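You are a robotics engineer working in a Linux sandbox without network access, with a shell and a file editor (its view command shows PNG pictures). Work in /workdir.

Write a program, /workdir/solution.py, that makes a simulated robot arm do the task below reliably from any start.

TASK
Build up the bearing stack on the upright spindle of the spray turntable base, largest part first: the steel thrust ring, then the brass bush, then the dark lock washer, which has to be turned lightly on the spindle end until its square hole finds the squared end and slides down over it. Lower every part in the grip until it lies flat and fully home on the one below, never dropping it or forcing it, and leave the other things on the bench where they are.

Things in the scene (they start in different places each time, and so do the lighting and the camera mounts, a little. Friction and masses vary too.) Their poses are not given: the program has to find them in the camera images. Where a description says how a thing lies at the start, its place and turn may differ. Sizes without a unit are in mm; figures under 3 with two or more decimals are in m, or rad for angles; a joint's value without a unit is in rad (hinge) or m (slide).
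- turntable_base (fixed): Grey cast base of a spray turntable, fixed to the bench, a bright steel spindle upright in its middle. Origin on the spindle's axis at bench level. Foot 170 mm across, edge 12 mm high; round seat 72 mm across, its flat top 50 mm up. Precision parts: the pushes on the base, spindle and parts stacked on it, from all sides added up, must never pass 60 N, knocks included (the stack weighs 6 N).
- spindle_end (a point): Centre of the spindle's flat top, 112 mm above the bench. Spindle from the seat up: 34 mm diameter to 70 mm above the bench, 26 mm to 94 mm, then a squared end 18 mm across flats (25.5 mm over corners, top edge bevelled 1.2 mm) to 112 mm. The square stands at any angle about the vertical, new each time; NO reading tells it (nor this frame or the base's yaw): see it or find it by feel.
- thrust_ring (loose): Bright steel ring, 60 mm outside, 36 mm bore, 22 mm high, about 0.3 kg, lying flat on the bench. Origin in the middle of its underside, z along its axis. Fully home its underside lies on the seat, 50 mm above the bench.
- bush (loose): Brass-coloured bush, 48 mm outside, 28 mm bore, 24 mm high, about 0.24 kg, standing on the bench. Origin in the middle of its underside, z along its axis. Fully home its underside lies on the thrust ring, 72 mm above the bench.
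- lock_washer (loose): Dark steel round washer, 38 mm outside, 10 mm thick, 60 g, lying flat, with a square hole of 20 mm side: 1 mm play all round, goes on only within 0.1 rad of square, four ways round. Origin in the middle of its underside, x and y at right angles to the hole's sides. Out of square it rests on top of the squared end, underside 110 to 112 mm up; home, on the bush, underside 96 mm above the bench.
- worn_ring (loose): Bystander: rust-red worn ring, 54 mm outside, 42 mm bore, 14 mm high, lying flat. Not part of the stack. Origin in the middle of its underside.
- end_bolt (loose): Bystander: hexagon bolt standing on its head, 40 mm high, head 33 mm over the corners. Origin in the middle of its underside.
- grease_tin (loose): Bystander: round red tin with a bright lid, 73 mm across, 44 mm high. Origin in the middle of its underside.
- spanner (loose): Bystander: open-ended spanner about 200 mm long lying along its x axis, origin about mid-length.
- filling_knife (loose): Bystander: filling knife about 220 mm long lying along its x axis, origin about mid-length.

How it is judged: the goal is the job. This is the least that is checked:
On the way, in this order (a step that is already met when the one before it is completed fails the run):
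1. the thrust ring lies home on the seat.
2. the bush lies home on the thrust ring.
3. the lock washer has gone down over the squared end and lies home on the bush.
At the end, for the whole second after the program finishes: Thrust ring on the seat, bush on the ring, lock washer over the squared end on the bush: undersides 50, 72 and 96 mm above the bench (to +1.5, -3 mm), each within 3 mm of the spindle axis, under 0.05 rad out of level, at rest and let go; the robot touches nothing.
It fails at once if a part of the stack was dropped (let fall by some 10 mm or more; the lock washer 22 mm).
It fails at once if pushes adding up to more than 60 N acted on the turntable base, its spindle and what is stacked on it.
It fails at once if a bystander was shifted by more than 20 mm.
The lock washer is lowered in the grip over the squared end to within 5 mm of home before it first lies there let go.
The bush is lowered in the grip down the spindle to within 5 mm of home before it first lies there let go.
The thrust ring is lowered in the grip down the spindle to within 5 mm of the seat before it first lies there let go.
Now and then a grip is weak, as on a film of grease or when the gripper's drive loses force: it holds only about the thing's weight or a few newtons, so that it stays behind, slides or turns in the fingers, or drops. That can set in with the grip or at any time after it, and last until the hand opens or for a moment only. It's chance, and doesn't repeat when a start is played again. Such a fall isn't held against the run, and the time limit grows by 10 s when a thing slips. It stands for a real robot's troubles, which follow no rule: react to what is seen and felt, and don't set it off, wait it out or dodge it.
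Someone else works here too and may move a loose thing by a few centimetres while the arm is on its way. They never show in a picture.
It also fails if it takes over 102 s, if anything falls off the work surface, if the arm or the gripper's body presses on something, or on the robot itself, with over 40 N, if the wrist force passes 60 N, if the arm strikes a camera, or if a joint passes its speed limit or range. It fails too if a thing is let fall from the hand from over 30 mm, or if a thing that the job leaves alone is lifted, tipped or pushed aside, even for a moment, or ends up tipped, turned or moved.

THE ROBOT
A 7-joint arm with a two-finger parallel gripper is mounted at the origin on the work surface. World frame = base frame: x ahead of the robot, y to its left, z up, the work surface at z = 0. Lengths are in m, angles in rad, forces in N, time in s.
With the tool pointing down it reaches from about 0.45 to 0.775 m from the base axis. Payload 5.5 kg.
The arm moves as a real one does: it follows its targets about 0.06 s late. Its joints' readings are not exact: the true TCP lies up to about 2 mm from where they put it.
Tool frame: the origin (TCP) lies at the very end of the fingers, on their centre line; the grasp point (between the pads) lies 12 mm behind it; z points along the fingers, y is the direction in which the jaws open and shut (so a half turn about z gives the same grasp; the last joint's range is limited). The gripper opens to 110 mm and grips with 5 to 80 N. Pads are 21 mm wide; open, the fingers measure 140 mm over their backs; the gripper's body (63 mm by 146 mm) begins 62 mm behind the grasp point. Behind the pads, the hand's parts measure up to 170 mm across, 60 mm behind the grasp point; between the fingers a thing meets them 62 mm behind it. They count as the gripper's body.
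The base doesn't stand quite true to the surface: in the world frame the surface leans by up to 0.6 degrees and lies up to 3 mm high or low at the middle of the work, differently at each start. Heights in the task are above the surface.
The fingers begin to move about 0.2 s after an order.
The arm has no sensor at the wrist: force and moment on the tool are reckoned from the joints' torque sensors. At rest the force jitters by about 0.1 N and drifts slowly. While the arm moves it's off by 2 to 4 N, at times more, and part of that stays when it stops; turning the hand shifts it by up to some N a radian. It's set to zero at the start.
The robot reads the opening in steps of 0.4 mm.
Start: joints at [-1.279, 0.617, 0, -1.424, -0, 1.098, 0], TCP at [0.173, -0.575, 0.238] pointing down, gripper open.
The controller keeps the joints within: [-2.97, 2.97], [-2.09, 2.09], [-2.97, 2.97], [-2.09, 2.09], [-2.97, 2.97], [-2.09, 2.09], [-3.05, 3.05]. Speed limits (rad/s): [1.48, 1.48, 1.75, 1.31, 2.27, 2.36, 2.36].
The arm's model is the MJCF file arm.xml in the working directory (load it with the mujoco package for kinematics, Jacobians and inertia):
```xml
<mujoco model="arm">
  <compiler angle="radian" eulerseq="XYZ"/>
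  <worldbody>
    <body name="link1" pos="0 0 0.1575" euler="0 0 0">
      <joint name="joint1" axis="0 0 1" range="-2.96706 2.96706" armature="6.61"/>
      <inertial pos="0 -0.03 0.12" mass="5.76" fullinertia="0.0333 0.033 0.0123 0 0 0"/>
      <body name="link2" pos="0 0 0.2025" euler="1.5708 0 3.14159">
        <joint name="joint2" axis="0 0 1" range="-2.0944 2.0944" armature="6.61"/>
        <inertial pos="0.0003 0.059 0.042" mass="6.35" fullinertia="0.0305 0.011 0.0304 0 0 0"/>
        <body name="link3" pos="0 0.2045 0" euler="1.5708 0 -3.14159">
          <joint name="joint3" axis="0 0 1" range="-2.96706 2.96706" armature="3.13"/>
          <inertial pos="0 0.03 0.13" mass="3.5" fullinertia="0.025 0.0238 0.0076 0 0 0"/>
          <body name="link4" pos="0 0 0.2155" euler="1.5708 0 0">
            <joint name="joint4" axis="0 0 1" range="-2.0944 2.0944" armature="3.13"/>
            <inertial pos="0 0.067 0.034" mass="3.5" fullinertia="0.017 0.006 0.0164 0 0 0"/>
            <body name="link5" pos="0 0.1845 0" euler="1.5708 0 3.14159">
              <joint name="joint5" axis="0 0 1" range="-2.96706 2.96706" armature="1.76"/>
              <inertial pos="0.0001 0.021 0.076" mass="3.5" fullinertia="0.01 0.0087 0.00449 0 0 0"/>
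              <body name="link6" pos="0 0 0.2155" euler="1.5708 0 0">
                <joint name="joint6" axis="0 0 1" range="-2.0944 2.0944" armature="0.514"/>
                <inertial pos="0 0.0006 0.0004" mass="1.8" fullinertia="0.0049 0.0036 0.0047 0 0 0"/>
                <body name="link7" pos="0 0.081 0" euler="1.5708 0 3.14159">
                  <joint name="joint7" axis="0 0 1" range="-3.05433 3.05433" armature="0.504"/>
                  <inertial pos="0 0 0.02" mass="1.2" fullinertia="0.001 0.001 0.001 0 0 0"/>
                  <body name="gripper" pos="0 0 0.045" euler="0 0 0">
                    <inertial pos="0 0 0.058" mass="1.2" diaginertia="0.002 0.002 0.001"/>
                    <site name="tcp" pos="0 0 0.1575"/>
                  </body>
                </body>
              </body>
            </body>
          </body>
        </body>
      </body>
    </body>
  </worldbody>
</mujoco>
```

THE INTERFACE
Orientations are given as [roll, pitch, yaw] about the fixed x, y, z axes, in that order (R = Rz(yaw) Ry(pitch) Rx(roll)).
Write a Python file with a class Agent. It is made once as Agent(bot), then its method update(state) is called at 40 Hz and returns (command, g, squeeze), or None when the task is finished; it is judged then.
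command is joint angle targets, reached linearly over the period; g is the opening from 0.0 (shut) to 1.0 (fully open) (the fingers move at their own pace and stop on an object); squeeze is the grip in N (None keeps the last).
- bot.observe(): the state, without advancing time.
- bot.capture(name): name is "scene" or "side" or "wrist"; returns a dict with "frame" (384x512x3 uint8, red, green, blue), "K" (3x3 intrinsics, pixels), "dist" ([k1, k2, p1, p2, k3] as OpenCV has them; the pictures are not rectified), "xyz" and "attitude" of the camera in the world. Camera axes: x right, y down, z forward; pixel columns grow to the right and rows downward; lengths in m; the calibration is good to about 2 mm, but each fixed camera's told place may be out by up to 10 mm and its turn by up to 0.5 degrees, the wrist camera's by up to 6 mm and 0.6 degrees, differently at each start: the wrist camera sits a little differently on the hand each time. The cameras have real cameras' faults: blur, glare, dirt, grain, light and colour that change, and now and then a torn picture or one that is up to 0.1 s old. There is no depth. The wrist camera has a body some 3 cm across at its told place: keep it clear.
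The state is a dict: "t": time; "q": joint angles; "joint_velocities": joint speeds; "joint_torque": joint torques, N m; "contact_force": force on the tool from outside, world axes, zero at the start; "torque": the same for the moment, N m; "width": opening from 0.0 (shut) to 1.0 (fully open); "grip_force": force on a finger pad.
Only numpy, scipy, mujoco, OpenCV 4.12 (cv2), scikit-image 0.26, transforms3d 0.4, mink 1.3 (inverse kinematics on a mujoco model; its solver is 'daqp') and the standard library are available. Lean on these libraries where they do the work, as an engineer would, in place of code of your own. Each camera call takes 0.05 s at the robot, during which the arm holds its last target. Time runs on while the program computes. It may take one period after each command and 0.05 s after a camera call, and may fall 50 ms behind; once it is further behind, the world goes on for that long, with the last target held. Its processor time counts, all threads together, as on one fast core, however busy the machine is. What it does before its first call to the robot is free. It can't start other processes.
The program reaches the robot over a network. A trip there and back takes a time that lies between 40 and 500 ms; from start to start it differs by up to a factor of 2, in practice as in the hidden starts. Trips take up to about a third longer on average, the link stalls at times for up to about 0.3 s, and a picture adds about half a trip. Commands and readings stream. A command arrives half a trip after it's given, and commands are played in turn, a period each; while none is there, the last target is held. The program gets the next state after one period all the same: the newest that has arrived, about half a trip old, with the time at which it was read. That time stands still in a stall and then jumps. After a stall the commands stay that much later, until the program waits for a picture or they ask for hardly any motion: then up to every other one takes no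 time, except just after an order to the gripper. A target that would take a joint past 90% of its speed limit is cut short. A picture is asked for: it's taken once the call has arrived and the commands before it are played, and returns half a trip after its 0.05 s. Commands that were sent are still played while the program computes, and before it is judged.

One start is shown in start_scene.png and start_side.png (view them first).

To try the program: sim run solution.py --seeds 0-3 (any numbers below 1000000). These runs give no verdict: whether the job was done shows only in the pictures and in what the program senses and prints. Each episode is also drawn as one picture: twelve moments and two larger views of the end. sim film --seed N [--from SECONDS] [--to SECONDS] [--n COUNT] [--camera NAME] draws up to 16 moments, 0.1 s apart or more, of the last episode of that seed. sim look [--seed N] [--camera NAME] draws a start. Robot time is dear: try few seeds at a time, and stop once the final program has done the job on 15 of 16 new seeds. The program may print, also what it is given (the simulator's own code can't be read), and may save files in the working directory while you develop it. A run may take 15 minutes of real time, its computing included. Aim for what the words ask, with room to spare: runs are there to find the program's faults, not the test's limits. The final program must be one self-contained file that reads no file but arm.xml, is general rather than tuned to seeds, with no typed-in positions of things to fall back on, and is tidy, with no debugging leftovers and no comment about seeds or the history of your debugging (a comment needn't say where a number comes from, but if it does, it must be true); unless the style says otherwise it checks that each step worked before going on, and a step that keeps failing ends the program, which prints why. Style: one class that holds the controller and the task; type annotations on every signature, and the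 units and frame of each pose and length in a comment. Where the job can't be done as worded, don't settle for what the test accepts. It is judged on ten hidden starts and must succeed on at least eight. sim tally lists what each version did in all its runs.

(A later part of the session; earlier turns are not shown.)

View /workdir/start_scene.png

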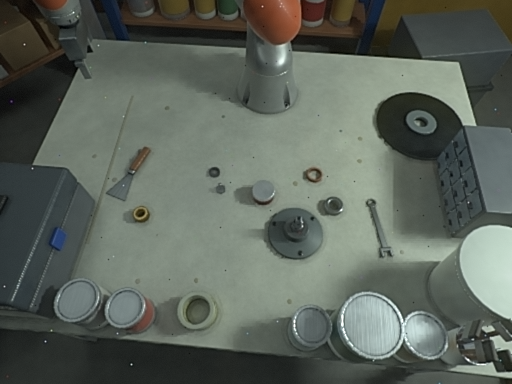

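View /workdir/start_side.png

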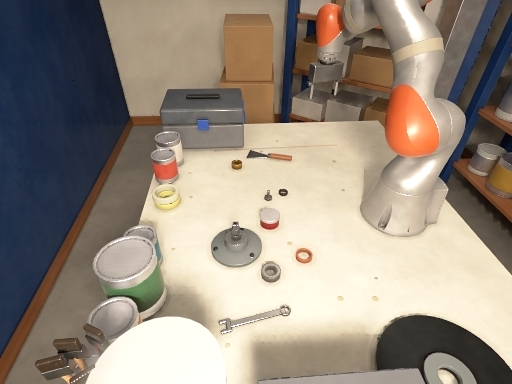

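```bash
cd /workdir; cat > solution.py <<'E'
"""Stack the thrust ring, the bush and the lock washer on the turntable's spindle.

Everything is measured with the wrist camera, by fitting outlines of known size to the edges
in its pictures. Pictures of the fingers and of the turntable base give the camera's true
mount, the bench plane, the spindle's axis and the angle of its square. Each part is then
measured on the bench, measured again in the grip, and lowered until it is felt to be home.

Units are m, rad, N and s unless a comment says px. Frames:
  world   the robot's base frame.
  bench   the world frame, leaned and lifted so that the bench top is z = 0.
  tool    origin at the finger tips, z along the fingers, y across the jaws.
  grip    the tool frame turned half round about y, so that z is up with the hand down.
  camera  x right, y down, z forward.
  part    origin in the middle of a thing's underside, z up along its axis.
A "transform" is a 4x4 matrix. A "hand pose" is [x, y, z, yaw, lean] of the grip frame in the
bench frame; the camera is on the grip frame's +x side and lean swings the fingers that way.
A "part pose" is [x, y, z, roll, pitch, yaw]. An "outline" has one row per edge point: the
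point and the edge's unit tangent there.
"""
from collections import deque
from functools import partial
from types import SimpleNamespace as Record
from typing import Any, Callable, Generator, Sequence

import cv2
import mink
import mujoco
import numpy as np
from scipy.interpolate import CubicSpline
from scipy.optimize import least_squares
from scipy.spatial.transform import Rotation

Array = np.ndarray
Steps = Generator[None, None, Any]  # yields once per control period
Shape = Callable[[Array], Array]  # camera position -> visible outline, both in the part frame
Term = tuple[Record, Shape, Callable[[Array], Array]]  # view, shape, unknowns -> part in camera

# Parts, m. radius, bore: outer and inner radius (half the side of a square hole); bevel: height
# of the broken edges; home: underside above the bench once stacked; tips: finger tips above the
# underside in the grip; entries: heights above the bench at which the hole meets a close fit.
RING = Record(name="thrust ring", radius=0.030, bore=0.018, height=0.022, bevel=0.002,
              square=False, home=0.050, tips=0.006, entries=(0.070,))
BUSH = Record(name="bush", radius=0.024, bore=0.014, height=0.024, bevel=0.002,
              square=False, home=0.072, tips=0.007, entries=(0.112, 0.094))
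WASHER = Record(name="lock washer", radius=0.019, bore=0.010, height=0.010, bevel=0.0,
                square=True, home=0.096, tips=0.003, entries=(0.112,))

# Turntable base, m, in its part frame. The seat's flat and the dot are as seen in pictures.
FOOT_RADIUS, FOOT_EDGE = 0.085, 0.0112
SEAT_FLAT_RADIUS, SEAT_TOP = 0.035, 0.050
SQUARE_HALF, SQUARE_BEVEL, SQUARE_FOOT = 0.009, 0.0012, 0.094
SPINDLE_TOP, DOT_RADIUS = 0.112, 0.005

# Hand, m, in the tool frame.
OPENING = 0.110
PAD_HALF, PAD_LENGTH = 0.0105, 0.024
FINGER_THICKNESS, FINGER_LENGTH = 0.015, 0.074
BODY_HALF = (0.0315, 0.085)  # x, y
JAW_GAP = 0.006  # between each open jaw and the part
SQUEEZE = 12.0  # N; light, so that a blocked part slides in the jaws before it is forced

# Motion.
PERIOD = 0.025
JOINT_SPEED = 0.7 * np.array([1.48, 1.48, 1.75, 1.31, 2.27, 2.36, 2.36])  # rad/s
REACH = (0.415, 0.785)  # m from the robot's axis, hand pointing down
TRAVEL_HEIGHT = 0.145  # m, finger tips above the bench; a held part clears the spindle
FAST, CARRY = 0.45, 0.30  # m/s, peak speed with the hand empty and loaded
SLIDE, ENTER, TOUCH = 0.030, 0.005, 0.0015  # m/s, guarded descent: free, entering, landing
CONTACT = 5.0  # N, rise in the upward force that counts as a contact

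# Tries at threading a blocked part: shift x, y (m, grip frame) and turn (rad, washer only).
NUDGES = ((0.0, 0.0, 0.0), (0.0, 0.0, 0.11), (0.0012, 0.0, -0.11), (-0.0012, 0.0, 0.0),
          (0.0, 0.0012, 0.22), (0.0, -0.0012, -0.22))
TRIES = 4  # at any other step
SEEN = 0.40  # least outline score (0 to 1) at which a thing counts as seen


class Agent:
    """Controller and task. The task is a generator that update() advances by one period."""

    def __init__(self, bot: Any) -> None:
        model = mujoco.MjModel.from_xml_path("arm.xml")
        self.arm = mink.Configuration(model)
        self.tcp_task = mink.FrameTask("tcp", "site", position_cost=1.0, orientation_cost=0.3)
        self.elbow_task = mink.PostureTask(model, cost=[0, 0, 0.1, 0, 0, 0, 0])
        self.elbow_task.set_target(np.zeros(7))
        self.limits = [mink.ConfigurationLimit(model, min_distance_from_limits=0.008)]
        self.tool_grip = np.diag([-1.0, 1.0, -1.0, 1.0])  # grip frame in the tool frame

        self.bot = bot
        self.state = bot.observe()
        self.q = np.array(self.state["q"])  # commanded joint angles
        self.opening = OPENING  # commanded, m
        self.bench = np.eye(4)  # bench frame in the world frame
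        self.mount = np.zeros(6)  # camera's shift and turn from its told mount, camera frame
        self.spindle = np.zeros(2)  # axis x, y, bench frame
        self.square_yaw = 0.0  # of the spindle's square, bench frame
        self.survey_views: list[Record] = []
        self.pose = self.commanded_pose()
        self.task = self.run()

    def update(self, state: dict) -> tuple[Array, float, float] | None:
        self.state = state
        try:
            next(self.task)
        except StopIteration:
            return None
        except RuntimeError as error:
            self.say(f"giving up: {error}")
            return None
        return self.q, self.opening / OPENING, SQUEEZE

    def say(self, text: str) -> None:
        print(f"{self.state['t']:5.1f} s  {text}")

    # ------------------------------------------------------------------ the task

    def run(self) -> Steps:
        yield from self.survey()
        yield from self.calibrate()
        for part in (RING, BUSH, WASHER):
            yield from self.stack(part)
        self.say("the stack is complete")

    def survey(self) -> Steps:
        """Photograph the work area from high up, the camera looking straight down."""
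        self.opening = OPENING
        self.survey_views = []
        side = 1.0 if self.pose[1] > 0 else -1.0
        for azimuth in (0.5 * side, 0.0, -0.5 * side):
            yield from self.move([*(0.53 * self.heading(azimuth)), 0.35, azimuth, 0.3])
            self.survey_views.append((yield from self.look()))

    def calibrate(self) -> Steps:
        """Find the camera's mount, the bench plane, the spindle and its square."""
        for _ in range(TRIES):
            self.find_fingers(self.survey_views)
            base = self.find_in_survey(self.base_shape, FOOT_RADIUS, FOOT_EDGE)
            if base is not None:
                views = []
                for back, height, turn in ((0.02, 0.25, 0.0), (0.03, 0.15, 0.8),
                                           (0.02, 0.145, 0.0), (0.03, 0.15, -0.8)):
                    yaw = self.azimuth(base) + turn
                    yield from self.move([*(base - back * self.heading(yaw)), height, yaw, 0.0])
                    views.append((yield from self.look()))
                if self.fit_base(views, base):
                    return
            self.say("the turntable base was not seen clearly")
            yield from self.survey()
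        raise RuntimeError("the turntable base could not be measured")

    def stack(self, part: Record) -> Steps:
        """Bring one part home, fetching it again from wherever it is left if the grip fails."""
        place = None  # the part's underside x, y, z, bench frame
        for _ in range(TRIES + 1):
            if place is None:
                place = yield from self.find_on_bench(part)
            held, place = yield from self.pick(part, place)
            if held is None:
                continue
            yield from self.thread(part, held, place)
            place = yield from self.find_on_spindle(part)
            if place is not None and abs(place[2] - part.home) < 0.004:
                self.say(f"the {part.name} is home")
                return
            self.say(f"the {part.name} is not home")
        raise RuntimeError(f"the {part.name} could not be stacked")

    def find_on_bench(self, part: Record) -> Steps:
        """Return the part's place (bench frame), surveying afresh if the pictures are stale."""
        for _ in range(2):
            if not self.survey_views:
                yield from self.rise()
                yield from self.survey()
            centre = self.find_in_survey(partial(self.part_shape, part, hole=not part.square),
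                                         part.radius, part.height, part)
            if centre is not None:
                return np.r_[centre, 0.0]
            self.survey_views = []
        raise RuntimeError(f"the {part.name} is nowhere to be seen lying flat on the bench")

    def find_on_spindle(self, part: Record) -> Steps:
        """Return the part's place (bench frame) if it is on the spindle, else None."""
        yield from self.rise()
        yaw = self.azimuth(self.spindle)
        yield from self.move([*self.spindle, TRAVEL_HEIGHT, yaw, 0.0])
        self.opening = OPENING
        for _ in range(2):
            view = yield from self.look()
            frame = self.bench_in_camera(view)
            shape = partial(self.part_shape, part, hole=False)
            best, best_score = None, SEEN
            for height in np.arange(part.home - 0.002, SPINDLE_TOP + 0.002, 0.001):
                span = 0.001 if height < part.home + 0.004 else 0.003
                pose, score = self.search(view, shape, frame, np.r_[self.spindle, height, 0, 0, 0],
                                          self.grid((span, span, 0.0), 0.001))
                if score > best_score and self.looks_like(part, view, frame, pose):
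                    best, best_score = pose[:3], score
            if best is not None:
                return best
        self.survey_views = []
        return None

    def pick(self, part: Record, place: Array) -> Steps:
        """Grip the part at about `place` (bench frame) and lift it.

        Returns its part pose in the grip frame (None if it is not held well) and the place
        where it lay or now lies (None if it is lost).
        """
        yaw = self.azimuth(place)
        if place[2] == 0.0:
            found = yield from self.approach(part, place)
            if found is None:
                self.say(f"the {part.name} is not where it was")
                self.survey_views = []
                return None, None
            place, yaw = found
        self.opening = 2 * (part.radius + JAW_GAP)
        yield from self.move([*place[:2], self.pose[2], yaw, 0.0])
        yield from self.await_jaws()
        grip_height = place[2] + part.tips
        if (yield from self.lower(grip_height, lambda z: 0.012 if z < grip_height + 0.003
                                  else SLIDE)):
            self.say(f"the fingers met something beside the {part.name}")
            yield from self.rise()
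            return None, place
        self.opening = 0.0
        yield from self.await_jaws()
        held = None
        if self.holding(part):
            lift = 0.05 if place[2] == 0.0 else TRAVEL_HEIGHT
            yield from self.move([*place[:2], lift, yaw, 0.0], 0.15)
            held = yield from self.measure_held(part, np.array([0, 0, -part.tips, 0, 0, 0]))
        if held is not None and self.well_held(part, held):
            return held, place
        self.say(f"the {part.name} is not held properly")
        if place[2] == 0.0:
            yield from self.put_back(part, held, place)
            return None, place
        yield from self.release(part)
        return None, (yield from self.find_on_spindle(part))

    def approach(self, part: Record, place: Array) -> Steps:
        """Come down to just above a part on the bench, following it if it has been moved.

        Returns its place and the yaw to grip it at (bench frame), or None if it is not seen.
        """
        yield from self.rise()
        self.opening = OPENING
        for _ in range(TRIES):
            yield from self.move([*self.in_reach(place), TRAVEL_HEIGHT, self.azimuth(place), 0.0])
            view = yield from self.look()
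            seen = self.measure_lying(part, view, place, 0.08)
            if seen is None:
                seen = self.measure_lying(part, (view := (yield from self.look())), place, 0.14)
            if seen is None:
                return None
            yaw = self.free_yaw(part, view, seen)
            if np.linalg.norm(seen[:2] - self.pose[:2]) > 0.05:
                place = seen
                continue
            self.opening = 2 * (part.radius + JAW_GAP)
            yield from self.move([*seen[:2], 0.125, yaw, 0.0])
            yield from self.move([*seen[:2], 0.05, yaw, 0.0])
            place = self.measure_lying(part, (yield from self.look()), seen, 0.05)
            if place is not None and np.linalg.norm(place - seen) < 0.003:
                yield from self.move([*place[:2], part.height + 0.004, yaw, 0.0], 0.1)
                return place, yaw
            place = seen if place is None else place
            yield from self.rise()
            self.opening = OPENING
        return None

    def thread(self, part: Record, held: Array, source: Array) -> Steps:
        """Carry the part over the spindle, lower it home and let go of it.

        `held` is its part pose in the grip frame, `source` where it came from (bench frame).
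        """
        yield from self.rise(CARRY)
        for nudge in NUDGES:
            yield from self.move(self.over_spindle(part, held, nudge), CARRY,
                                 lambda: not self.holding(part))
            held = yield from self.measure_held(part, held)
            if held is None or not self.well_held(part, held):
                break
            yield from self.move(self.over_spindle(part, held, nudge), CARRY)
            hang = -held[2]
            touched = yield from self.lower(part.home + hang - 0.0015,
                                            lambda z: self.threading_speed(part, z - hang),
                                            lambda: not self.holding(part))
            gap = self.measured_height() - hang - part.home
            if not (touched and abs(gap) < 0.0015):
                held = yield from self.measure_held(part, held)
                if held is None:
                    break
                gap = self.measured_height() + held[2] - part.home
            if gap < 0.002:
                yield from self.release(part)
                return
            self.say(f"the {part.name} stopped {1000 * gap:.0f} mm above home")
            yield from self.move([*self.pose[:2], SPINDLE_TOP + 0.012 + hang, *self.pose[3:]], 0.06)
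        else:
            raise RuntimeError(f"the {part.name} does not go down the spindle")
        self.say(f"the {part.name} has slipped in the grip")
        if self.holding(part) and source[2] == 0.0:
            yield from self.rise(CARRY)
            yield from self.move([*source[:2], TRAVEL_HEIGHT, self.grip_yaw, 0.0], CARRY)
            yield from self.put_back(part, held, source)
        else:
            yield from self.release(part)

    def over_spindle(self, part: Record, held: Array, nudge: Sequence[float]) -> Array:
        """Hand pose that puts the held part just above the spindle, lined up with it."""
        yaw = self.azimuth(self.spindle)
        if part.square:
            near = self.pose[3] if np.linalg.norm(self.pose[:2] - self.spindle) < 0.01 else yaw
            turn = self.square_yaw + nudge[2] - held[5] - near
            yaw = near + (turn + np.pi / 4) % (np.pi / 2) - np.pi / 4
        offset = self.transform([0, 0, 0, 0, 0, yaw])[:2, :2] @ (np.array(nudge[:2]) - held[:2])
        return np.r_[self.spindle + offset, SPINDLE_TOP + 0.018 - held[2], yaw, 0.0]

    @staticmethod
    def threading_speed(part: Record, underside: float) -> float:
        """Speed of descent with the part's underside at this height above the bench."""
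        if underside < part.home + 0.001:
            return TOUCH
        if underside < part.home + 0.003:
            return ENTER
        if any(-0.003 < underside - entry < 0.002 for entry in part.entries):
            return ENTER
        return SLIDE

    def put_back(self, part: Record, held: Array | None, place: Array) -> Steps:
        """Lower whatever is in the jaws to the bench below and let go."""
        if self.holding(part):
            yield from self.move([*place[:2], 0.04, *self.pose[3:]], CARRY)
            hang = part.tips if held is None else max(-held[2], 0.002)
            yield from self.lower(hang, lambda z: 0.012)
        yield from self.release(part)

    def release(self, part: Record) -> Steps:
        self.opening = 2 * (part.radius + JAW_GAP)
        yield from self.await_jaws()

    def holding(self, part: Record) -> bool:
        return abs(self.state["width"] * OPENING - 2 * part.radius) < 0.003

    @staticmethod
    def well_held(part: Record, held: Array) -> bool:
        """Level, with enough of it between the pads and the finger tips above its underside."""
        return (abs(held[4]) < 0.05 and abs(held[0]) < 0.005
                and 0.0015 < -held[2] < part.height - 0.004)

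    # ------------------------------------------------------------------ motion

    def move(self, goal: Sequence[float], speed: float = FAST,
             abort: Callable[[], bool] | None = None) -> Steps:
        """Go smoothly to a hand pose, on an arc about the robot's axis; brake if `abort` holds."""
        goal = np.array(goal, float)
        if np.abs(goal - self.pose).max() < 1e-5:
            return
        ends = [np.r_[np.hypot(*pose[:2]), self.azimuth(pose), pose[2:]]
                for pose in (self.pose, goal)]
        shares = np.linspace(0.0, 1.0, 9)
        knots = [self.q]
        for share in shares[1:]:
            radius, azimuth, *rest = ends[0] + share * (ends[1] - ends[0])
            knots.append(self.solve(np.r_[radius * self.heading(azimuth), rest], knots[-1]))
        path = CubicSpline(shares, knots)
        distance = np.linalg.norm(goal[:3] - self.pose[:3])
        joint_time = (np.abs(path(shares, 1)) / JOINT_SPEED).max()
        duration = max(np.pi / 2 * max(distance / speed, joint_time),
                       0.15 + 1.6 * np.sqrt(distance))
        count = int(np.ceil(duration / PERIOD))
        tick, rate = 0.0, 1.0
        while tick < count and rate > 0.0:
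            if rate < 1.0 or (abort is not None and abort()):
                rate -= 0.125
            tick = min(tick + rate, count)
            self.q = path(0.5 - 0.5 * np.cos(np.pi * tick / count))
            yield
        self.pose = goal if tick == count else self.commanded_pose()

    def rise(self, speed: float = FAST) -> Steps:
        if self.pose[2] < TRAVEL_HEIGHT - 0.001:
            yield from self.move([*self.pose[:2], TRAVEL_HEIGHT, *self.pose[3:]], speed)

    def lower(self, floor: float, speed_at: Callable[[float], float],
              abort: Callable[[], bool] | None = None) -> Steps:
        """Go straight down to height `floor` (bench frame); return True if stopped by contact.

        The force reading wanders while the arm moves, so a contact is a rise above the
        readings of a moment before. The arm holds still while no fresh readings arrive.
        """
        forces = deque([self.state["contact_force"][2]], maxlen=20)
        speed, last_time, stale = 0.0, self.state["t"], 0
        while self.measured_height() > floor + 0.0002:
            stale = stale + 1 if self.state["t"] == last_time else 0
            last_time = self.state["t"]
            force = self.state["contact_force"][2]
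            if force - np.median(forces) > CONTACT:
                return True
            if abort is not None and abort():
                break
            if stale == 0:
                forces.append(force)
            if stale < 3:
                height = self.pose[2]
                ahead = speed_at(height - 0.08 * speed)
                speed = min(speed + 0.005, max(ahead, speed - 0.005))
                self.pose[2] = max(floor, height - speed * PERIOD)
                self.q = self.solve(self.pose, self.q)
            yield
        return False

    def await_jaws(self) -> Steps:
        """Wait until the jaws stand at the ordered opening or press on something."""
        start = self.state["t"]
        widths = deque(maxlen=5)
        while self.state["t"] - start < 2.0:
            widths.append(self.state["width"] * OPENING)
            if abs(widths[-1] - self.opening) < 0.0015:
                return
            closing = self.opening == 0.0 and self.state["t"] - start > 0.5
            if closing and self.state["grip_force"] > 0.8 * SQUEEZE and np.ptp(widths) < 0.0005:
                return
            yield

    def solve(self, pose: Array, seed: Array) -> Array:
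        """Joint angles for a hand pose, starting from the joint angles `seed`."""
        x, y, z, yaw, lean = pose
        tool = self.bench @ self.transform([x, y, z, 0.0, -lean, yaw]) @ self.tool_grip
        self.tcp_task.set_target(mink.SE3.from_matrix(tool))
        self.arm.update(seed)
        for _ in range(12):
            step = mink.solve_ik(self.arm, [self.tcp_task, self.elbow_task], 1.0, "daqp",
                                 damping=1e-6, limits=self.limits)
            self.arm.integrate_inplace(step, 1.0)
            if np.abs(step).max() < 2e-4:
                break
        if np.linalg.norm(self.tcp_task.compute_error(self.arm)[:3]) > 0.002:
            raise RuntimeError(f"the place {np.round(pose[:3], 3)} is out of reach")
        return self.arm.q

    def tool_in_world(self, q: Array) -> Array:
        self.arm.update(np.asarray(q))
        return self.arm.get_transform_frame_to_world("tcp", "site").as_matrix()

    def commanded_pose(self) -> Array:
        """Hand pose of the commanded joint angles."""
        grip = np.linalg.inv(self.bench) @ self.tool_in_world(self.q) @ self.tool_grip
        _, pitch, yaw = Rotation.from_matrix(grip[:3, :3]).as_euler("xyz")
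        return np.r_[grip[:3, 3], yaw, -pitch]

    def measured_height(self) -> float:
        """Finger tips above the bench, by the newest joint readings."""
        return (np.linalg.inv(self.bench) @ self.tool_in_world(self.state["q"]))[2, 3]

    # ------------------------------------------------------------------ measuring things

    def look(self) -> Steps:
        """Let the arm settle, then take a wrist picture and return it as a view."""
        for _ in range(8):
            yield
        shot = self.bot.capture("wrist")
        self.state = self.bot.observe()
        return self.make_view(shot, self.state)

    def make_view(self, shot: dict, state: dict) -> Record:
        """A picture with its edge field, the tool's transform (world) and the told mount (tool).

        The edge field holds the squared relative gradient at twice its angle, so that light-to-
        dark and dark-to-light edges count alike.
        """
        image = cv2.undistort(shot["frame"], np.array(shot["K"]), np.array(shot["dist"]))
        image = image.astype(np.float32)
        smooth = cv2.GaussianBlur(image, (0, 0), 0.8)
        scale = 8.0 * (cv2.blur(image, (25, 25)) + 12.0)
        dx, dy = cv2.Sobel(smooth, -1, 1, 0) / scale, cv2.Sobel(smooth, -1, 0, 1) / scale
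        mean = np.full((1, 3), 1 / 3)
        edges = cv2.merge([cv2.transform(dx * dx - dy * dy, mean), cv2.transform(2 * dx * dy, mean)])
        tool = self.tool_in_world(state["q"])
        told = np.linalg.inv(tool) @ self.transform(np.r_[shot["xyz"], shot["attitude"]])
        view = Record(image=smooth, edges=edges, K=np.array(shot["K"]), tool=tool, told=told,
                      opening=state["width"] * OPENING,
                      tint=np.median(image[::6, ::6], axis=(0, 1)))
        self.mask_hand(view)
        return view

    def mask_hand(self, view: Record) -> None:
        """Mark as `view.clear` the pixels that the hand does not hide."""
        view.clear = np.zeros(view.edges.shape[:2], np.uint8)
        view.clear[3:-3, 3:-3] = 1
        jaw = view.opening / 2
        boxes = [((-PAD_HALF, PAD_HALF), (side * jaw, side * (jaw + FINGER_THICKNESS)),
                  (-FINGER_LENGTH, 0.0)) for side in (-1, 1)]
        boxes.append(((-BODY_HALF[0] - 0.002, BODY_HALF[0]), (-BODY_HALF[1], BODY_HALF[1]),
                      (-FINGER_LENGTH, -FINGER_LENGTH + 0.002)))
        for box in boxes:
            corners = np.array(np.meshgrid(*box)).reshape(3, -1).T
            pixels = self.project(view, self.tool_in_camera(view, self.mount), corners)
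            hull = cv2.convexHull(np.round(pixels).astype(np.int32))
            cv2.fillConvexPoly(view.clear, hull, 0)
            cv2.polylines(view.clear, [hull], True, 0, 6)

    def find_fingers(self, views: list[Record]) -> None:
        """Take the camera's shift on the hand from where the open fingers show."""
        self.mount = np.zeros(6)
        shifts = self.grid((0.008, 0.008, 0.008), 0.0008)  # tool frame
        scores = sum(self.scores(self.unmasked(view), self.finger_shape,
                                 self.tool_in_camera(view, self.mount), shifts) for view in views)
        self.mount[:3] = -shifts[np.argmax(scores)] @ views[0].told[:3, :3]
        for view in views:
            self.mask_hand(view)

    def fit_base(self, views: list[Record], centre: Array) -> bool:
        """Fit the camera's mount and the base's pose together; keep them if they fit well.

        `centre` is the base's rough x, y in the bench frame as it stands so far.
        """
        def base_in_camera(view: Record, x: Array) -> Array:
            return (self.tool_in_camera(view, x[:6]) @ np.linalg.inv(view.tool) @ self.bench
                    @ self.transform(np.r_[x[6:], 0.0]))

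        def fingers_in_camera(view: Record, x: Array) -> Array:
            return self.tool_in_camera(view, x[:6])

        start, _ = self.search(views[0], self.base_shape, self.bench_in_camera(views[0]),
                               np.r_[centre, np.zeros(4)], self.grid((0.016, 0.016, 0.0), 0.001))
        terms = [(view, self.base_shape, partial(base_in_camera, view)) for view in views]
        terms += [(self.unmasked(view), self.finger_shape, partial(fingers_in_camera, view))
                  for view in views]
        spread = [0.003] * 3 + [0.008] * 3 + [0.005] * 3 + [0.008] * 2
        x, share = self.fit(terms, np.r_[self.mount, start[:5]], spread, (8, 6, 4, 3, 2, 2))
        if share < 0.6:
            return False
        self.mount, self.spindle = x[:6], x[6:8]
        self.bench = (self.bench @ self.transform(np.r_[x[6:], 0.0])
                      @ self.transform([*-self.spindle, 0, 0, 0, 0]))
        self.pose = self.commanded_pose()
        self.square_yaw = self.best_yaw(self.square_shape, np.r_[self.spindle, np.zeros(4)],
                                        [(view, self.bench_in_camera(view)) for view in views[1:]])
        return True

    def find_in_survey(self, shape: Shape, radius: float, height: float,
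                       part: Record | None = None) -> Array | None:
        """Centre x, y (bench frame) of the round thing that fits `shape` best in the survey."""
        best, best_score = None, SEEN * 0.75
        for view in self.survey_views:
            frame = self.bench_in_camera(view)
            for centre in self.circles(view, frame, radius, height / 2):
                if not REACH[0] - 0.05 < np.hypot(*centre) < REACH[1] + 0.03:
                    continue
                if part is not None and np.linalg.norm(centre - self.spindle) < FOOT_RADIUS:
                    continue
                pose, score = self.search(view, shape, frame, np.r_[centre, np.zeros(4)],
                                          self.grid((0.008, 0.008, 0.0), 0.001))
                if score > best_score and (part is None or self.looks_like(part, view, frame, pose)):
                    best, best_score = pose[:2], score
        return best

    def measure_lying(self, part: Record, view: Record, near: Array, span: float) -> Array | None:
        """Place (bench frame) of a part lying on the bench within `span` of `near`, or None."""
        frame = self.bench_in_camera(view)
        shape = partial(self.part_shape, part, hole=not part.square)
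        best, best_score = None, SEEN
        for centre in [near[:2], *self.circles(view, frame, part.radius, part.height / 2)]:
            if np.linalg.norm(centre - near[:2]) < span:
                pose, score = self.search(view, shape, frame, np.r_[centre, np.zeros(4)],
                                          self.grid((0.007, 0.007, 0.0), 0.0005))
                if score > best_score and self.looks_like(part, view, frame, pose):
                    best, best_score = pose, score
        if best is None:
            return None
        pose, _ = self.fit([(view, shape, lambda x: frame @ self.transform(np.r_[x, np.zeros(4)]))],
                           best[:2], [0.002, 0.002], (3, 2))
        return np.r_[pose, 0.0]

    def measure_held(self, part: Record, expected: Array) -> Steps:
        """Return the part's pose in the grip frame, or None if it is not seen in the jaws."""
        for _ in range(2):
            if not self.holding(part):
                return None
            held = self.fit_held(part, (yield from self.look()), expected)
            if held is not None:
                return held
        return None

    def fit_held(self, part: Record, view: Record, expected: Array) -> Array | None:
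        """Part pose in the grip frame, searched for about the part pose `expected`."""
        frame = self.tool_in_camera(view, self.mount) @ self.tool_grip
        shape = partial(self.part_shape, part, hole=not part.square)
        shifts = self.grid((0.005, 0.0, 0.008), 0.0005)
        pose, _ = self.search(view, shape, frame, expected, shifts)
        if part.square:
            pose[5] = self.best_yaw(partial(self.part_shape, part), pose, [(view, frame)])
        spread = [0.002, 0.0003, 0.002, 0.001, 0.02, 0.05]
        pose, share = self.fit([(view, partial(self.part_shape, part),
                                 lambda x: frame @ self.transform(x))], pose, spread, (3, 2, 2))
        return pose if share > 0.5 else None

    def looks_like(self, part: Record, view: Record, frame: Array, pose: Array) -> bool:
        """Whether the top face at this part pose has the part's colour, the bench being white."""
        face = self.circle(part.radius - 0.004, part.height, 32)[:, :3]
        pixels = self.project(view, frame @ self.transform(pose), face)[None].astype(np.float32)
        samples = cv2.remap(view.image, pixels, None, cv2.INTER_LINEAR)[0]
        red, green, blue = np.log((np.median(samples, axis=0) + 2) / (view.tint + 2))
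        if part is BUSH:
            return green - blue > 0.2 and green - blue > 0.8 * (red - green)
        neutral = abs(red - blue) < 0.3
        return neutral and (green < -0.3 if part is WASHER else green > -1.0)

    def free_yaw(self, part: Record, view: Record, place: Array) -> float:
        """Hand yaw (bench frame) that keeps the open fingers clear of the things about a part."""
        frame = self.bench_in_camera(view)
        strength = np.sqrt(np.linalg.norm(view.edges, axis=2))
        clutter = np.clip((strength - 0.03) / 0.05, 0.0, 1.0) * view.clear
        rims = [self.circle(part.radius + 0.002, z, 32)[:, :3] + place for z in (0.0, part.height)]
        hull = cv2.convexHull(self.project(view, frame, np.vstack(rims)).astype(np.int32))
        cv2.fillConvexPoly(clutter, hull, 0.0)
        offsets = self.grid((0.075, 0.075, 0.0), 0.001)
        pixels = self.project(view, frame, offsets + place + [0.0, 0.0, 0.005])
        amounts = cv2.remap(clutter, pixels[None].astype(np.float32), None, cv2.INTER_LINEAR)[0]
        amounts[np.linalg.norm(offsets[:, :2] + place[:2] - self.spindle, axis=1) < FOOT_RADIUS] = 1
        offsets, amounts = offsets[amounts > 0, :2], amounts[amounts > 0]
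        finger_back = part.radius + JAW_GAP + FINGER_THICKNESS

        def distances(points: Array, yaw: float, half: Sequence[float]) -> Array:
            local = np.abs(points @ np.c_[self.heading(yaw), self.heading(yaw + np.pi / 2)])
            return np.linalg.norm(np.maximum(local - half, 0.0), axis=-1)

        def cost(turn: float) -> float:
            yaw = self.azimuth(place) + turn
            fingers = amounts @ np.exp(-distances(offsets, yaw, (PAD_HALF, finger_back)) / 0.004)
            body = distances(self.spindle - place[:2], yaw, BODY_HALF) < BUSH.radius + 0.015
            return fingers + 500.0 * body + 2.0 * abs(turn)

        self.grip_yaw = self.azimuth(place) + min(np.linspace(-np.pi / 2, np.pi / 2, 37), key=cost)
        return self.grip_yaw

    # ------------------------------------------------------------------ outline matching

    def circles(self, view: Record, frame: Array, radius: float, height: float) -> list[Array]:
        """Centres x, y (bench frame) of the likeliest circles of a radius in a level plane."""
        cell = radius / 16  # m per px of the plan
        eye = np.linalg.inv(frame)[:3, 3]
        half = 0.85 * eye[2]
        size = int(2 * half / cell)
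        plan = np.array([[cell, 0, eye[0] - half], [0, cell, eye[1] - half],
                         [0, 0, height], [0, 0, 1]])
        flat, clear = (cv2.warpPerspective(image, view.K @ frame[:3] @ plan, (size, size),
                                           flags=cv2.WARP_INVERSE_MAP | cv2.INTER_LINEAR)
                       for image in (cv2.cvtColor(view.image, cv2.COLOR_RGB2GRAY), view.clear))
        flat = cv2.GaussianBlur(np.log(flat + 10.0), (0, 0), 0.8)
        dx, dy = cv2.Sobel(flat, -1, 1, 0) / 8, cv2.Sobel(flat, -1, 0, 1) / 8
        weight = cv2.erode(clear, np.ones((3, 3))) / (dx * dx + dy * dy + 0.03 ** 2)
        rows, columns = np.mgrid[-20:21, -20:21]
        rim = np.exp(-0.5 * (np.hypot(rows, columns) - 16.5) ** 2)
        twice = 2 * np.arctan2(rows, columns)
        votes = (cv2.filter2D((dx * dx - dy * dy) * weight, -1, rim * np.cos(twice))
                 + cv2.filter2D(2 * dx * dy * weight, -1, rim * np.sin(twice)))
        centres = []
        for _ in range(8):
            peak = cv2.minMaxLoc(votes)[3]
            cv2.circle(votes, peak, 4, 0.0, -1)
            centres.append((plan @ [*peak, 1])[:2])
        return centres

    def search(self, view: Record, shape: Shape, frame: Array, pose: Array,
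               shifts: Array) -> tuple[Array, float]:
        """Best of the `shifts` of a part pose, both in `frame` (a transform to the camera)."""
        placed = self.transform(pose)
        scores = self.scores(view, shape, frame @ placed, shifts @ placed[:3, :3])
        best = np.argmax(scores)
        return pose + np.r_[shifts[best], 0.0, 0.0, 0.0], scores[best]

    def best_yaw(self, shape: Shape, pose: Array, sights: list[tuple[Record, Array]]) -> float:
        """Yaw of a square thing at a part pose, from pairs of a view and the pose's frame in it."""
        def score(yaw: float) -> float:
            placed = self.transform(np.r_[pose[:5], yaw])
            return sum(self.scores(view, shape, frame @ placed, np.zeros((1, 3)))[0]
                       for view, frame in sights)

        rough = max(np.arange(0.0, np.pi / 2, 0.04), key=score)
        return max(rough + np.arange(-0.04, 0.041, 0.008), key=score)

    def scores(self, view: Record, shape: Shape, placed: Array, shifts: Array) -> Array:
        """How well (0 to 1) edges follow the outline, for each shift in the part frame."""
        points, _, normals, _ = self.trace(view, shape, placed)
        pixels = self.project(view, placed, points + shifts[:, None])
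        strength, clear = self.edge_strength(view, pixels, normals)
        support = strength / (strength + 0.04)
        return support.sum(axis=1) / np.maximum(clear.sum(axis=1), 0.5 * len(points))

    def fit(self, terms: list[Term], start: Array, spread: Sequence[float],
            reaches: Sequence[float]) -> tuple[Array, float]:
        """Adjust the unknowns until the outlines lie on the nearest edges.

        `spread` is how far each unknown may be from `start`; `reaches` is how far (px) to look
        for edges in each round. Also returns the share of outline points that lie on an edge.
        """
        def errors(x: Array) -> Array:
            return np.concatenate([
                ((self.project(view, placing(x), points) - targets) * normals).sum(axis=1)
                for (view, _, placing), (points, targets, normals, _) in zip(terms, matches)])

        x = np.array(start, float)
        for reach in reaches:
            matches = [self.match(view, shape, placing(x), reach) for view, shape, placing in terms]
            weights = np.concatenate([match[3] for match in matches])
            x = least_squares(lambda x: np.r_[weights * errors(x), 0.3 * (x - start) / spread], x,
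                              loss="cauchy", f_scale=max(0.35, reach / 8), x_scale=spread,
                              max_nfev=6).x
        return x, np.sum((np.abs(errors(x)) < 1.0) & (weights > 0.25)) / max(len(weights), 20)

    def match(self, view: Record, shape: Shape, placed: Array,
              reach: float) -> tuple[Array, Array, Array, Array]:
        """Unhidden outline points, their nearest edges (px), normals (px) and weights."""
        points, pixels, normals, clear = self.trace(view, shape, placed)
        steps = np.arange(-reach, reach + 0.01, 0.25)
        profile, _ = self.edge_strength(view, pixels + steps[:, None, None] * normals, normals)
        profile = cv2.GaussianBlur(profile, (1, 7), 1.5)
        peaks = np.zeros_like(profile)
        peaks[1:-1] = profile[1:-1] * (profile[1:-1] > np.maximum(profile[:-2], profile[2:]))
        best = np.argmax(peaks * np.exp(-0.5 * (steps[:, None] / reach) ** 2), axis=0)
        strength = peaks[best, np.arange(len(best))]
        targets = pixels + steps[best, None] * normals
        return points[clear], targets[clear], normals[clear], (strength / (strength + 0.03))[clear]

    def trace(self, view: Record, shape: Shape, placed: Array) -> tuple[Array, Array, Array, Array]:
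        """Outline points (part frame), their pixels, their normals, and which are unhidden."""
        outline = shape(np.linalg.inv(placed)[:3, 3])
        pixels = self.project(view, placed, outline[:, :3])
        along = self.project(view, placed, outline[:, :3] + 1e-4 * outline[:, 3:]) - pixels
        normals = np.c_[along[:, 1], -along[:, 0]] / np.linalg.norm(along, axis=1)[:, None]
        return outline[:, :3], pixels, normals, self.edge_strength(view, pixels[None], normals)[1][0]

    @staticmethod
    def edge_strength(view: Record, pixels: Array, normals: Array) -> tuple[Array, Array]:
        """Relative gradient per px along the normals at rows of pixels, and which are unhidden."""
        pixels = pixels.astype(np.float32)
        field = cv2.remap(view.edges, pixels, None, cv2.INTER_LINEAR)
        clear = cv2.remap(view.clear, pixels, None, cv2.INTER_NEAREST) > 0
        along = (field[..., 0] * (normals[:, 0] ** 2 - normals[:, 1] ** 2)
                 + field[..., 1] * 2 * normals[:, 0] * normals[:, 1])
        return np.sqrt(np.maximum(along, 0.0)) * clear, clear

    @staticmethod
    def unmasked(view: Record) -> Record:
        return Record(**{**vars(view), "clear": np.ones_like(view.clear)})

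    # ------------------------------------------------------------------ shapes (part frame, m)

    def part_shape(self, part: Record, eye: Array, hole: bool = True) -> Array:
        """The part's silhouette and, with `hole`, that of the view through it."""
        low, high = part.bevel, part.height - part.bevel
        outer = self.silhouette(part.radius, low, high, eye, 64)
        if not hole:
            return outer
        rim = self.square(part.bore, high, 10) if part.square else self.circle(part.bore, high, 40)
        inward = np.c_[-rim[:, 4], rim[:, 3]]
        far_wall = ((eye[:2] - rim[:, :2]) * inward).sum(axis=1) > 0
        rim[far_wall, 2] = low
        other_end = np.where(far_wall, high, low)
        share = (other_end - rim[:, 2]) / (eye[2] - rim[:, 2])
        crossing = rim[:, :2] + share[:, None] * (eye[:2] - rim[:, :2])
        through = np.linalg.norm(crossing, np.inf if part.square else 2, axis=1) < part.bore
        return np.vstack([outer, rim[through]])

    def base_shape(self, eye: Array) -> Array:
        return np.vstack([self.silhouette(FOOT_RADIUS, 0.0, FOOT_EDGE, eye, 72),
                          self.circle(SEAT_FLAT_RADIUS, SEAT_TOP, 40),
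                          self.circle(DOT_RADIUS, SPINDLE_TOP, 20)])

    def square_shape(self, eye: Array) -> Array:
        """The bevel round the top of the squared end, and the foot of the flats facing `eye`."""
        foot = self.square(SQUARE_HALF, SQUARE_FOOT, 8)
        facing = ((eye[:2] - foot[:, :2]) * np.c_[foot[:, 4], -foot[:, 3]]).sum(axis=1) > 0
        return np.vstack([self.square(SQUARE_HALF - SQUARE_BEVEL, SPINDLE_TOP, 8),
                          self.square(SQUARE_HALF, SPINDLE_TOP - SQUARE_BEVEL, 8), foot[facing]])

    def finger_shape(self, eye: Array) -> Array:
        """Edges of the fully open finger tips that show against the bench, in the tool frame."""
        lines = []
        for side in (-1, 1):
            jaw = side * OPENING / 2
            near, far = np.array([-PAD_HALF, jaw, 0.0]), np.array([PAD_HALF, jaw, 0.0])
            lines += [self.line(near, far, 7), self.line(far, far - [0, 0, PAD_LENGTH], 7),
                      self.line(near, near + [0, side * FINGER_THICKNESS, 0], 7)]
        return np.vstack(lines)

    def silhouette(self, radius: float, low: float, high: float, eye: Array, count: int) -> Array:
        """A cylinder's lower rim where its wall faces the eye, and its upper rim elsewhere."""
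        rim = self.circle(radius, high, count)
        rim[((eye[:2] - rim[:, :2]) * rim[:, :2]).sum(axis=1) > 0, 2] = low
        return rim

    def square(self, half: float, z: float, count: int) -> Array:
        corners = [np.array([x * half, y * half, z]) for x, y in ((1, -1), (1, 1), (-1, 1), (-1, -1))]
        return np.vstack([self.line(corners[i - 1], corners[i], count) for i in range(4)])

    @staticmethod
    def circle(radius: float, z: float, count: int) -> Array:
        angles = np.arange(count) * 2 * np.pi / count
        cos, sin = np.cos(angles), np.sin(angles)
        return np.c_[radius * cos, radius * sin, np.full(count, z), -sin, cos, np.zeros(count)]

    @staticmethod
    def line(start: Array, end: Array, count: int) -> Array:
        along = end - start
        return np.c_[start + np.linspace(0.1, 0.9, count)[:, None] * along,
                     np.tile(along / np.linalg.norm(along), (count, 1))]

    # ------------------------------------------------------------------ geometry

    def tool_in_camera(self, view: Record, mount: Array) -> Array:
        return np.linalg.inv(view.told @ self.transform(mount))

    def bench_in_camera(self, view: Record) -> Array:
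        return self.tool_in_camera(view, self.mount) @ np.linalg.inv(view.tool) @ self.bench

    def in_reach(self, place: Array) -> Array:
        """The nearest x, y (bench frame) that the hand reaches pointing down."""
        return np.clip(np.hypot(*place[:2]), *REACH) * self.heading(self.azimuth(place))

    @staticmethod
    def project(view: Record, placed: Array, points: Array) -> Array:
        """Pixels of points given in a frame whose transform to the camera is `placed`."""
        rays = points @ (view.K @ placed[:3, :3]).T + view.K @ placed[:3, 3]
        return rays[..., :2] / rays[..., 2:]

    @staticmethod
    def transform(pose: Sequence[float]) -> Array:
        """Transform of [x, y, z, roll, pitch, yaw]."""
        matrix = np.eye(4)
        matrix[:3, :3] = Rotation.from_euler("xyz", pose[3:]).as_matrix()
        matrix[:3, 3] = pose[:3]
        return matrix

    @staticmethod
    def grid(spans: Sequence[float], step: float) -> Array:
        """Shifts x, y, z a step apart, out to plus and minus the spans."""
        axes = [step * np.arange(-round(span / step), round(span / step) + 1) for span in spans]
        return np.array(np.meshgrid(*axes)).reshape(3, -1).T

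    @staticmethod
    def heading(angle: float) -> Array:
        return np.array([np.cos(angle), np.sin(angle)])

    @staticmethod
    def azimuth(point: Array) -> float:
        return np.arctan2(point[1], point[0])
E
cat > devtail.py <<'E'

import pickle, time, sys
Sol=Agent
np.set_printoptions(precision=2,suppress=True,linewidth=170)
class Agent(Sol):
    def __init__(s,bot):
        s.shots=[]; s.log=[]; s.ev=[]; super().__init__(bot)
    def make_view(s,shot,state):
        v=super().make_view(shot,state); v.i=len(s.shots)
        f=sys._getframe(2).f_code.co_name
        s.shots.append(dict(shot=dict(shot),state=dict(state),by=f,draw=[])); return v
    def fit(s,terms,start,spread,reaches):
        x,sh=super().fit(terms,start,spread,reaches)
        for v,shape,pl in terms:
            _,px,_,cl=s.trace(v,shape,pl(x)); s.shots[v.i]['draw'].append(px[cl])
        s.share=sh; return x,sh
    def fit_base(s,v,c):
        r=super().fit_base(v,c); s.say(f'  base {r} share {s.share:.2f} mount {s.mount*1e3} xy {s.spindle*1e3} sq {s.square_yaw:.3f} id {int(s.spindle[0]*1e4)}')
        for w in v[1:]: s.shots[w.i]['draw'].append(s.trace(w,s.square_shape,s.bench_in_camera(w)@s.transform([*s.spindle,0,0,0,s.square_yaw]))[1])
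        return r
    def measure_lying(s,p,v,n,sp):
        r=super().measure_lying(p,v,n,sp); s.shots[v.i]['call']=('lying',p.name,n,sp,r)
        if VERB: s.say(f'  [{v.i}] lying {None if r is None else r[:2]*1e3} share {s.share:.2f}')
        return r
    def free_yaw(s,p,v,pl):
        y=super().free_yaw(p,v,pl); s.shots[v.i]['yaw']=y
        for sd in(-1,1):
            g=s.square(1,0,6)[:,:3]*[PAD_HALF,.0075,0]+[0,sd*(p.radius+JAW_GAP+.0075),.005]
            s.shots[v.i]['draw'].append(s.project(v,s.bench_in_camera(v)@s.transform([*pl,0,0,y]),g))
        return y
    def fit_held(s,p,v,e,*a):
        r=super().fit_held(p,v,e,*a); s.shots[v.i]['call']=('held',p.name,e,r)
        s.say(f'  [{v.i}] held {None if r is None else r*1e3} share {s.share:.2f}'); return r
    def find_on_spindle(s,p):
        r=yield from super().find_on_spindle(p); s.shots[-1]['call']=('spindle',p.name,r)
        if VERB: s.say(f'  [{len(s.shots)-1}] on spindle {None if r is None else (r-[*s.spindle,p.home])*1e3}')
        return r
    def lower(s,floor,*a):
        n=len(s.log); r=yield from super().lower(floor,*a); F=np.array([l[0]['contact_force'] for l in s.log[n-1:]])
        s.ev.append((n,len(s.log),r))
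        if r or VERB: s.say(f'  lower touched {r} at {(s.measured_height()-floor)*1e3:.2f} above floor; F range {np.ptp(F,axis=0)}')
        return r
    def update(s,st):
        r=super().update(st); s.log.append((dict(st),s.q.copy(),s.opening))
        if r is None or len(s.log)%1000==0 or st['t']>100 and len(s.log)%100==0:
            pickle.dump(dict(shots=s.shots,log=s.log,ev=s.ev,mount=s.mount,bench=s.bench,spindle=s.spindle,sq=s.square_yaw),open(f'data/r_{int(s.spindle[0]*1e4)}.pk','wb'))
        return r
E
cat > dev.sh <<'E'
#!/bin/bash
# usage: dev.sh seeds verbose [extra-file]
(cat solution.py; echo "VERB=${2:-0}"; cat devtail.py $3) > dev.py; sim run dev.py --seeds $1
E
chmod +x dev.sh
cat > show.py <<'E'
import pickle,sys,cv2,numpy as np
D=pickle.load(open(f'data/r_{sys.argv[1]}.pk','rb')); S=D['shots']
idx=[int(a) for a in sys.argv[2:]] or range(len(S)); z=1 if len(idx)>6 else 2; ims=[]
for i in idx:
    s=S[i]; f=s['shot']['frame'][...,::-1]; im=cv2.resize(cv2.convertScaleAbs(f,alpha=150/np.median(f)),None,fx=z,fy=z,interpolation=cv2.INTER_CUBIC)
    for d in s['draw']:
        for u in d: cv2.circle(im,tuple(((u+.5)*z).astype(int).tolist()),1,(0,255,0),-1)
    cv2.putText(im,f"{i} {s['by']} {s['state']['t']:.1f}",(5,18),0,.6,(0,255,255),2); ims.append(im)
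c=(5 if len(ims)>16 else 4) if z==1 else 2
while len(ims)%c: ims.append(ims[0]*0)
cv2.imwrite('m.png',np.vstack([np.hstack(ims[i:i+c]) for i in range(0,len(ims),c)]))
E
./dev.sh 1-2 1
```

```text
seed 1: ran (64.12 s, 1.13 s of it while the program computed)
  peaks (forces smoothed over 0.04 s; joint_speed as a share of its limit): {'wrist_N': 9.71, 'joint_speed': 0.7}
  printed:
     10.5 s    base True share 0.88 mount [ 4.28 -2.17  1.91  3.19  0.99  4.65] xy [567.88 -72.82] sq 0.440 id 5678
     12.2 s    [7] lying [ 384.4  -175.36] share 0.79
     14.4 s    [8] lying [ 384.22 -174.95] share 0.83
     16.0 s    lower touched False at 0.17 above floor; F range [3.25 3.61 3.45]
     17.5 s    [9] held [  0.11  -0.    -7.01   0.25 -29.24  18.47] share 0.96
     19.8 s    [10] held [ -0.25  -0.09  -7.44   0.54 -31.24  43.43] share 0.89
     25.7 s    lower touched True at 0.31 above floor; F range [3.52 4.52 6.22]
     27.5 s    [11] on spindle [ 1. -1. -2.]
     27.5 s  the thrust ring is home
     29.6 s    [12] lying [532.68 351.21] share 0.98
     31.5 s    [13] lying [532.61 351.18] share 0.93
     33.1 s    lower touched False at 0.20 above floor; F range [2.65 2.3  3.75]
     34.6 s    [14] held [  0.17  -0.14  -7.38   0.06 -27.52   4.3 ] share 1.00
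     38.0 s    [15] held [ -0.39  -0.17  -8.15  -0.15 -25.76  -9.69] share 0.88
     44.3 s    lower touched True at 0.22 above floor; F range [3.49 3.45 5.36]
     46.1 s    [16] on spindle [ 0.  0. -1.]
     46.1 s  the bush is home
     47.9 s    [17] lying [ 527.08 -378.57] share 0.94
     50.2 s    [18] lying [ 527.26 -378.13] share 0.97
     51.7 s    lower touched False at -0.02 above floor; F range [2.93 2.37 3.57]
     53.2 s    [19] held [ -1.09  -0.13  -5.31   0.59  21.9  656.97] share 0.95
     56.0 s    [20] held [ -0.9    0.17  -5.48   0.71 -14.18 634.87] share 0.75
     60.5 s    lower touched False at 0.17 above floor; F range [3.02 3.54 4.01]
     60.9 s    [21] held [ -1.82   0.08  -7.27   0.74 -15.83 566.76] share 0.55
     62.7 s    [22] on spindle [ 0.  0. -2.]
     62.7 s  the lock washer is home
     62.7 s  the stack is complete
seed 2: ran (69.23 s, 1.38 s of it while the program computed)
  peaks (forces smoothed over 0.04 s; joint_speed as a share of its limit): {'wrist_N': 13.42, 'joint_speed': 0.69}; upsets: ['thrust_ring was moved 19 mm at 11.5 s']
  printed:
     10.4 s    base True share 0.85 mount [-0.3  -4.06 -0.24  0.69 -3.41 -4.39] xy [529.4  -98.73] sq 1.072 id 5293
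     12.2 s    [7] lying [529.98 203.21] share 0.86
     14.7 s    [8] lying [529.46 203.2 ] share 0.71
     16.3 s    lower touched False at -0.01 above floor; F range [3.18 2.58 4.1 ]
     17.7 s    [9] held [  0.06  -0.06 -10.83  -0.05 -29.56  -2.83] share 0.96
     20.4 s    [10] held [  0.7   -0.09  -9.52   0.56 -28.95  30.51] share 0.82
     25.4 s    lower touched True at 1.90 above floor; F range [3.74 5.08 7.69]
     27.2 s    [11] on spindle [-1.  0.  1.]
     27.2 s  the thrust ring is home
     29.3 s    [12] lying [635.37 328.72] share 0.91
     31.9 s    [13] lying [635.18 328.84] share 0.81
     33.5 s    lower touched False at 0.16 above floor; F range [4.2  1.92 3.64]
     34.9 s    [14] held [  0.2    0.03  -7.49  -0.07 -31.38  -6.03] share 1.00
     38.4 s    [15] held [  0.42  -0.06  -7.03   0.26 -32.36  63.6 ] share 0.96
     44.1 s    lower touched True at 1.04 above floor; F range [3.62 3.73 7.37]
     45.8 s    [16] on spindle [0. 0. 1.]
     45.8 s  the bush is home
     47.6 s    [17] lying None share 0.96
     48.0 s    [18] lying None share 0.96
     48.0 s  the lock washer is not where it was
     54.0 s    [22] lying [ 612.82 -237.81] share 0.81
     56.3 s    [23] lying [ 612.63 -237.83] share 0.73
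     57.8 s    lower touched False at 0.17 above floor; F range [1.7  2.18 2.8 ]
     59.2 s    [24] held [  -1.38   -0.18   -4.66    0.56    8.92 1423.28] share 1.00
     61.3 s    [25] held [  -1.72   -0.27   -5.24    0.98   19.74 1426.46] share 0.98
     65.8 s    lower touched False at 0.20 above floor; F range [3.21 4.08 5.07]
     66.2 s    [26] held [  -1.05   -0.17   -4.59    0.91   10.53 1439.35] share 0.54
     67.8 s    [27] on spindle [1. 0. 0.]
     67.8 s  the lock washer is home
     67.8 s  the stack is complete
seed 1 drawn, picture: /workdir/pics/film_6_1.png
seed 2 drawn, picture: /workdir/pics/film_6_2.png
2 run
```

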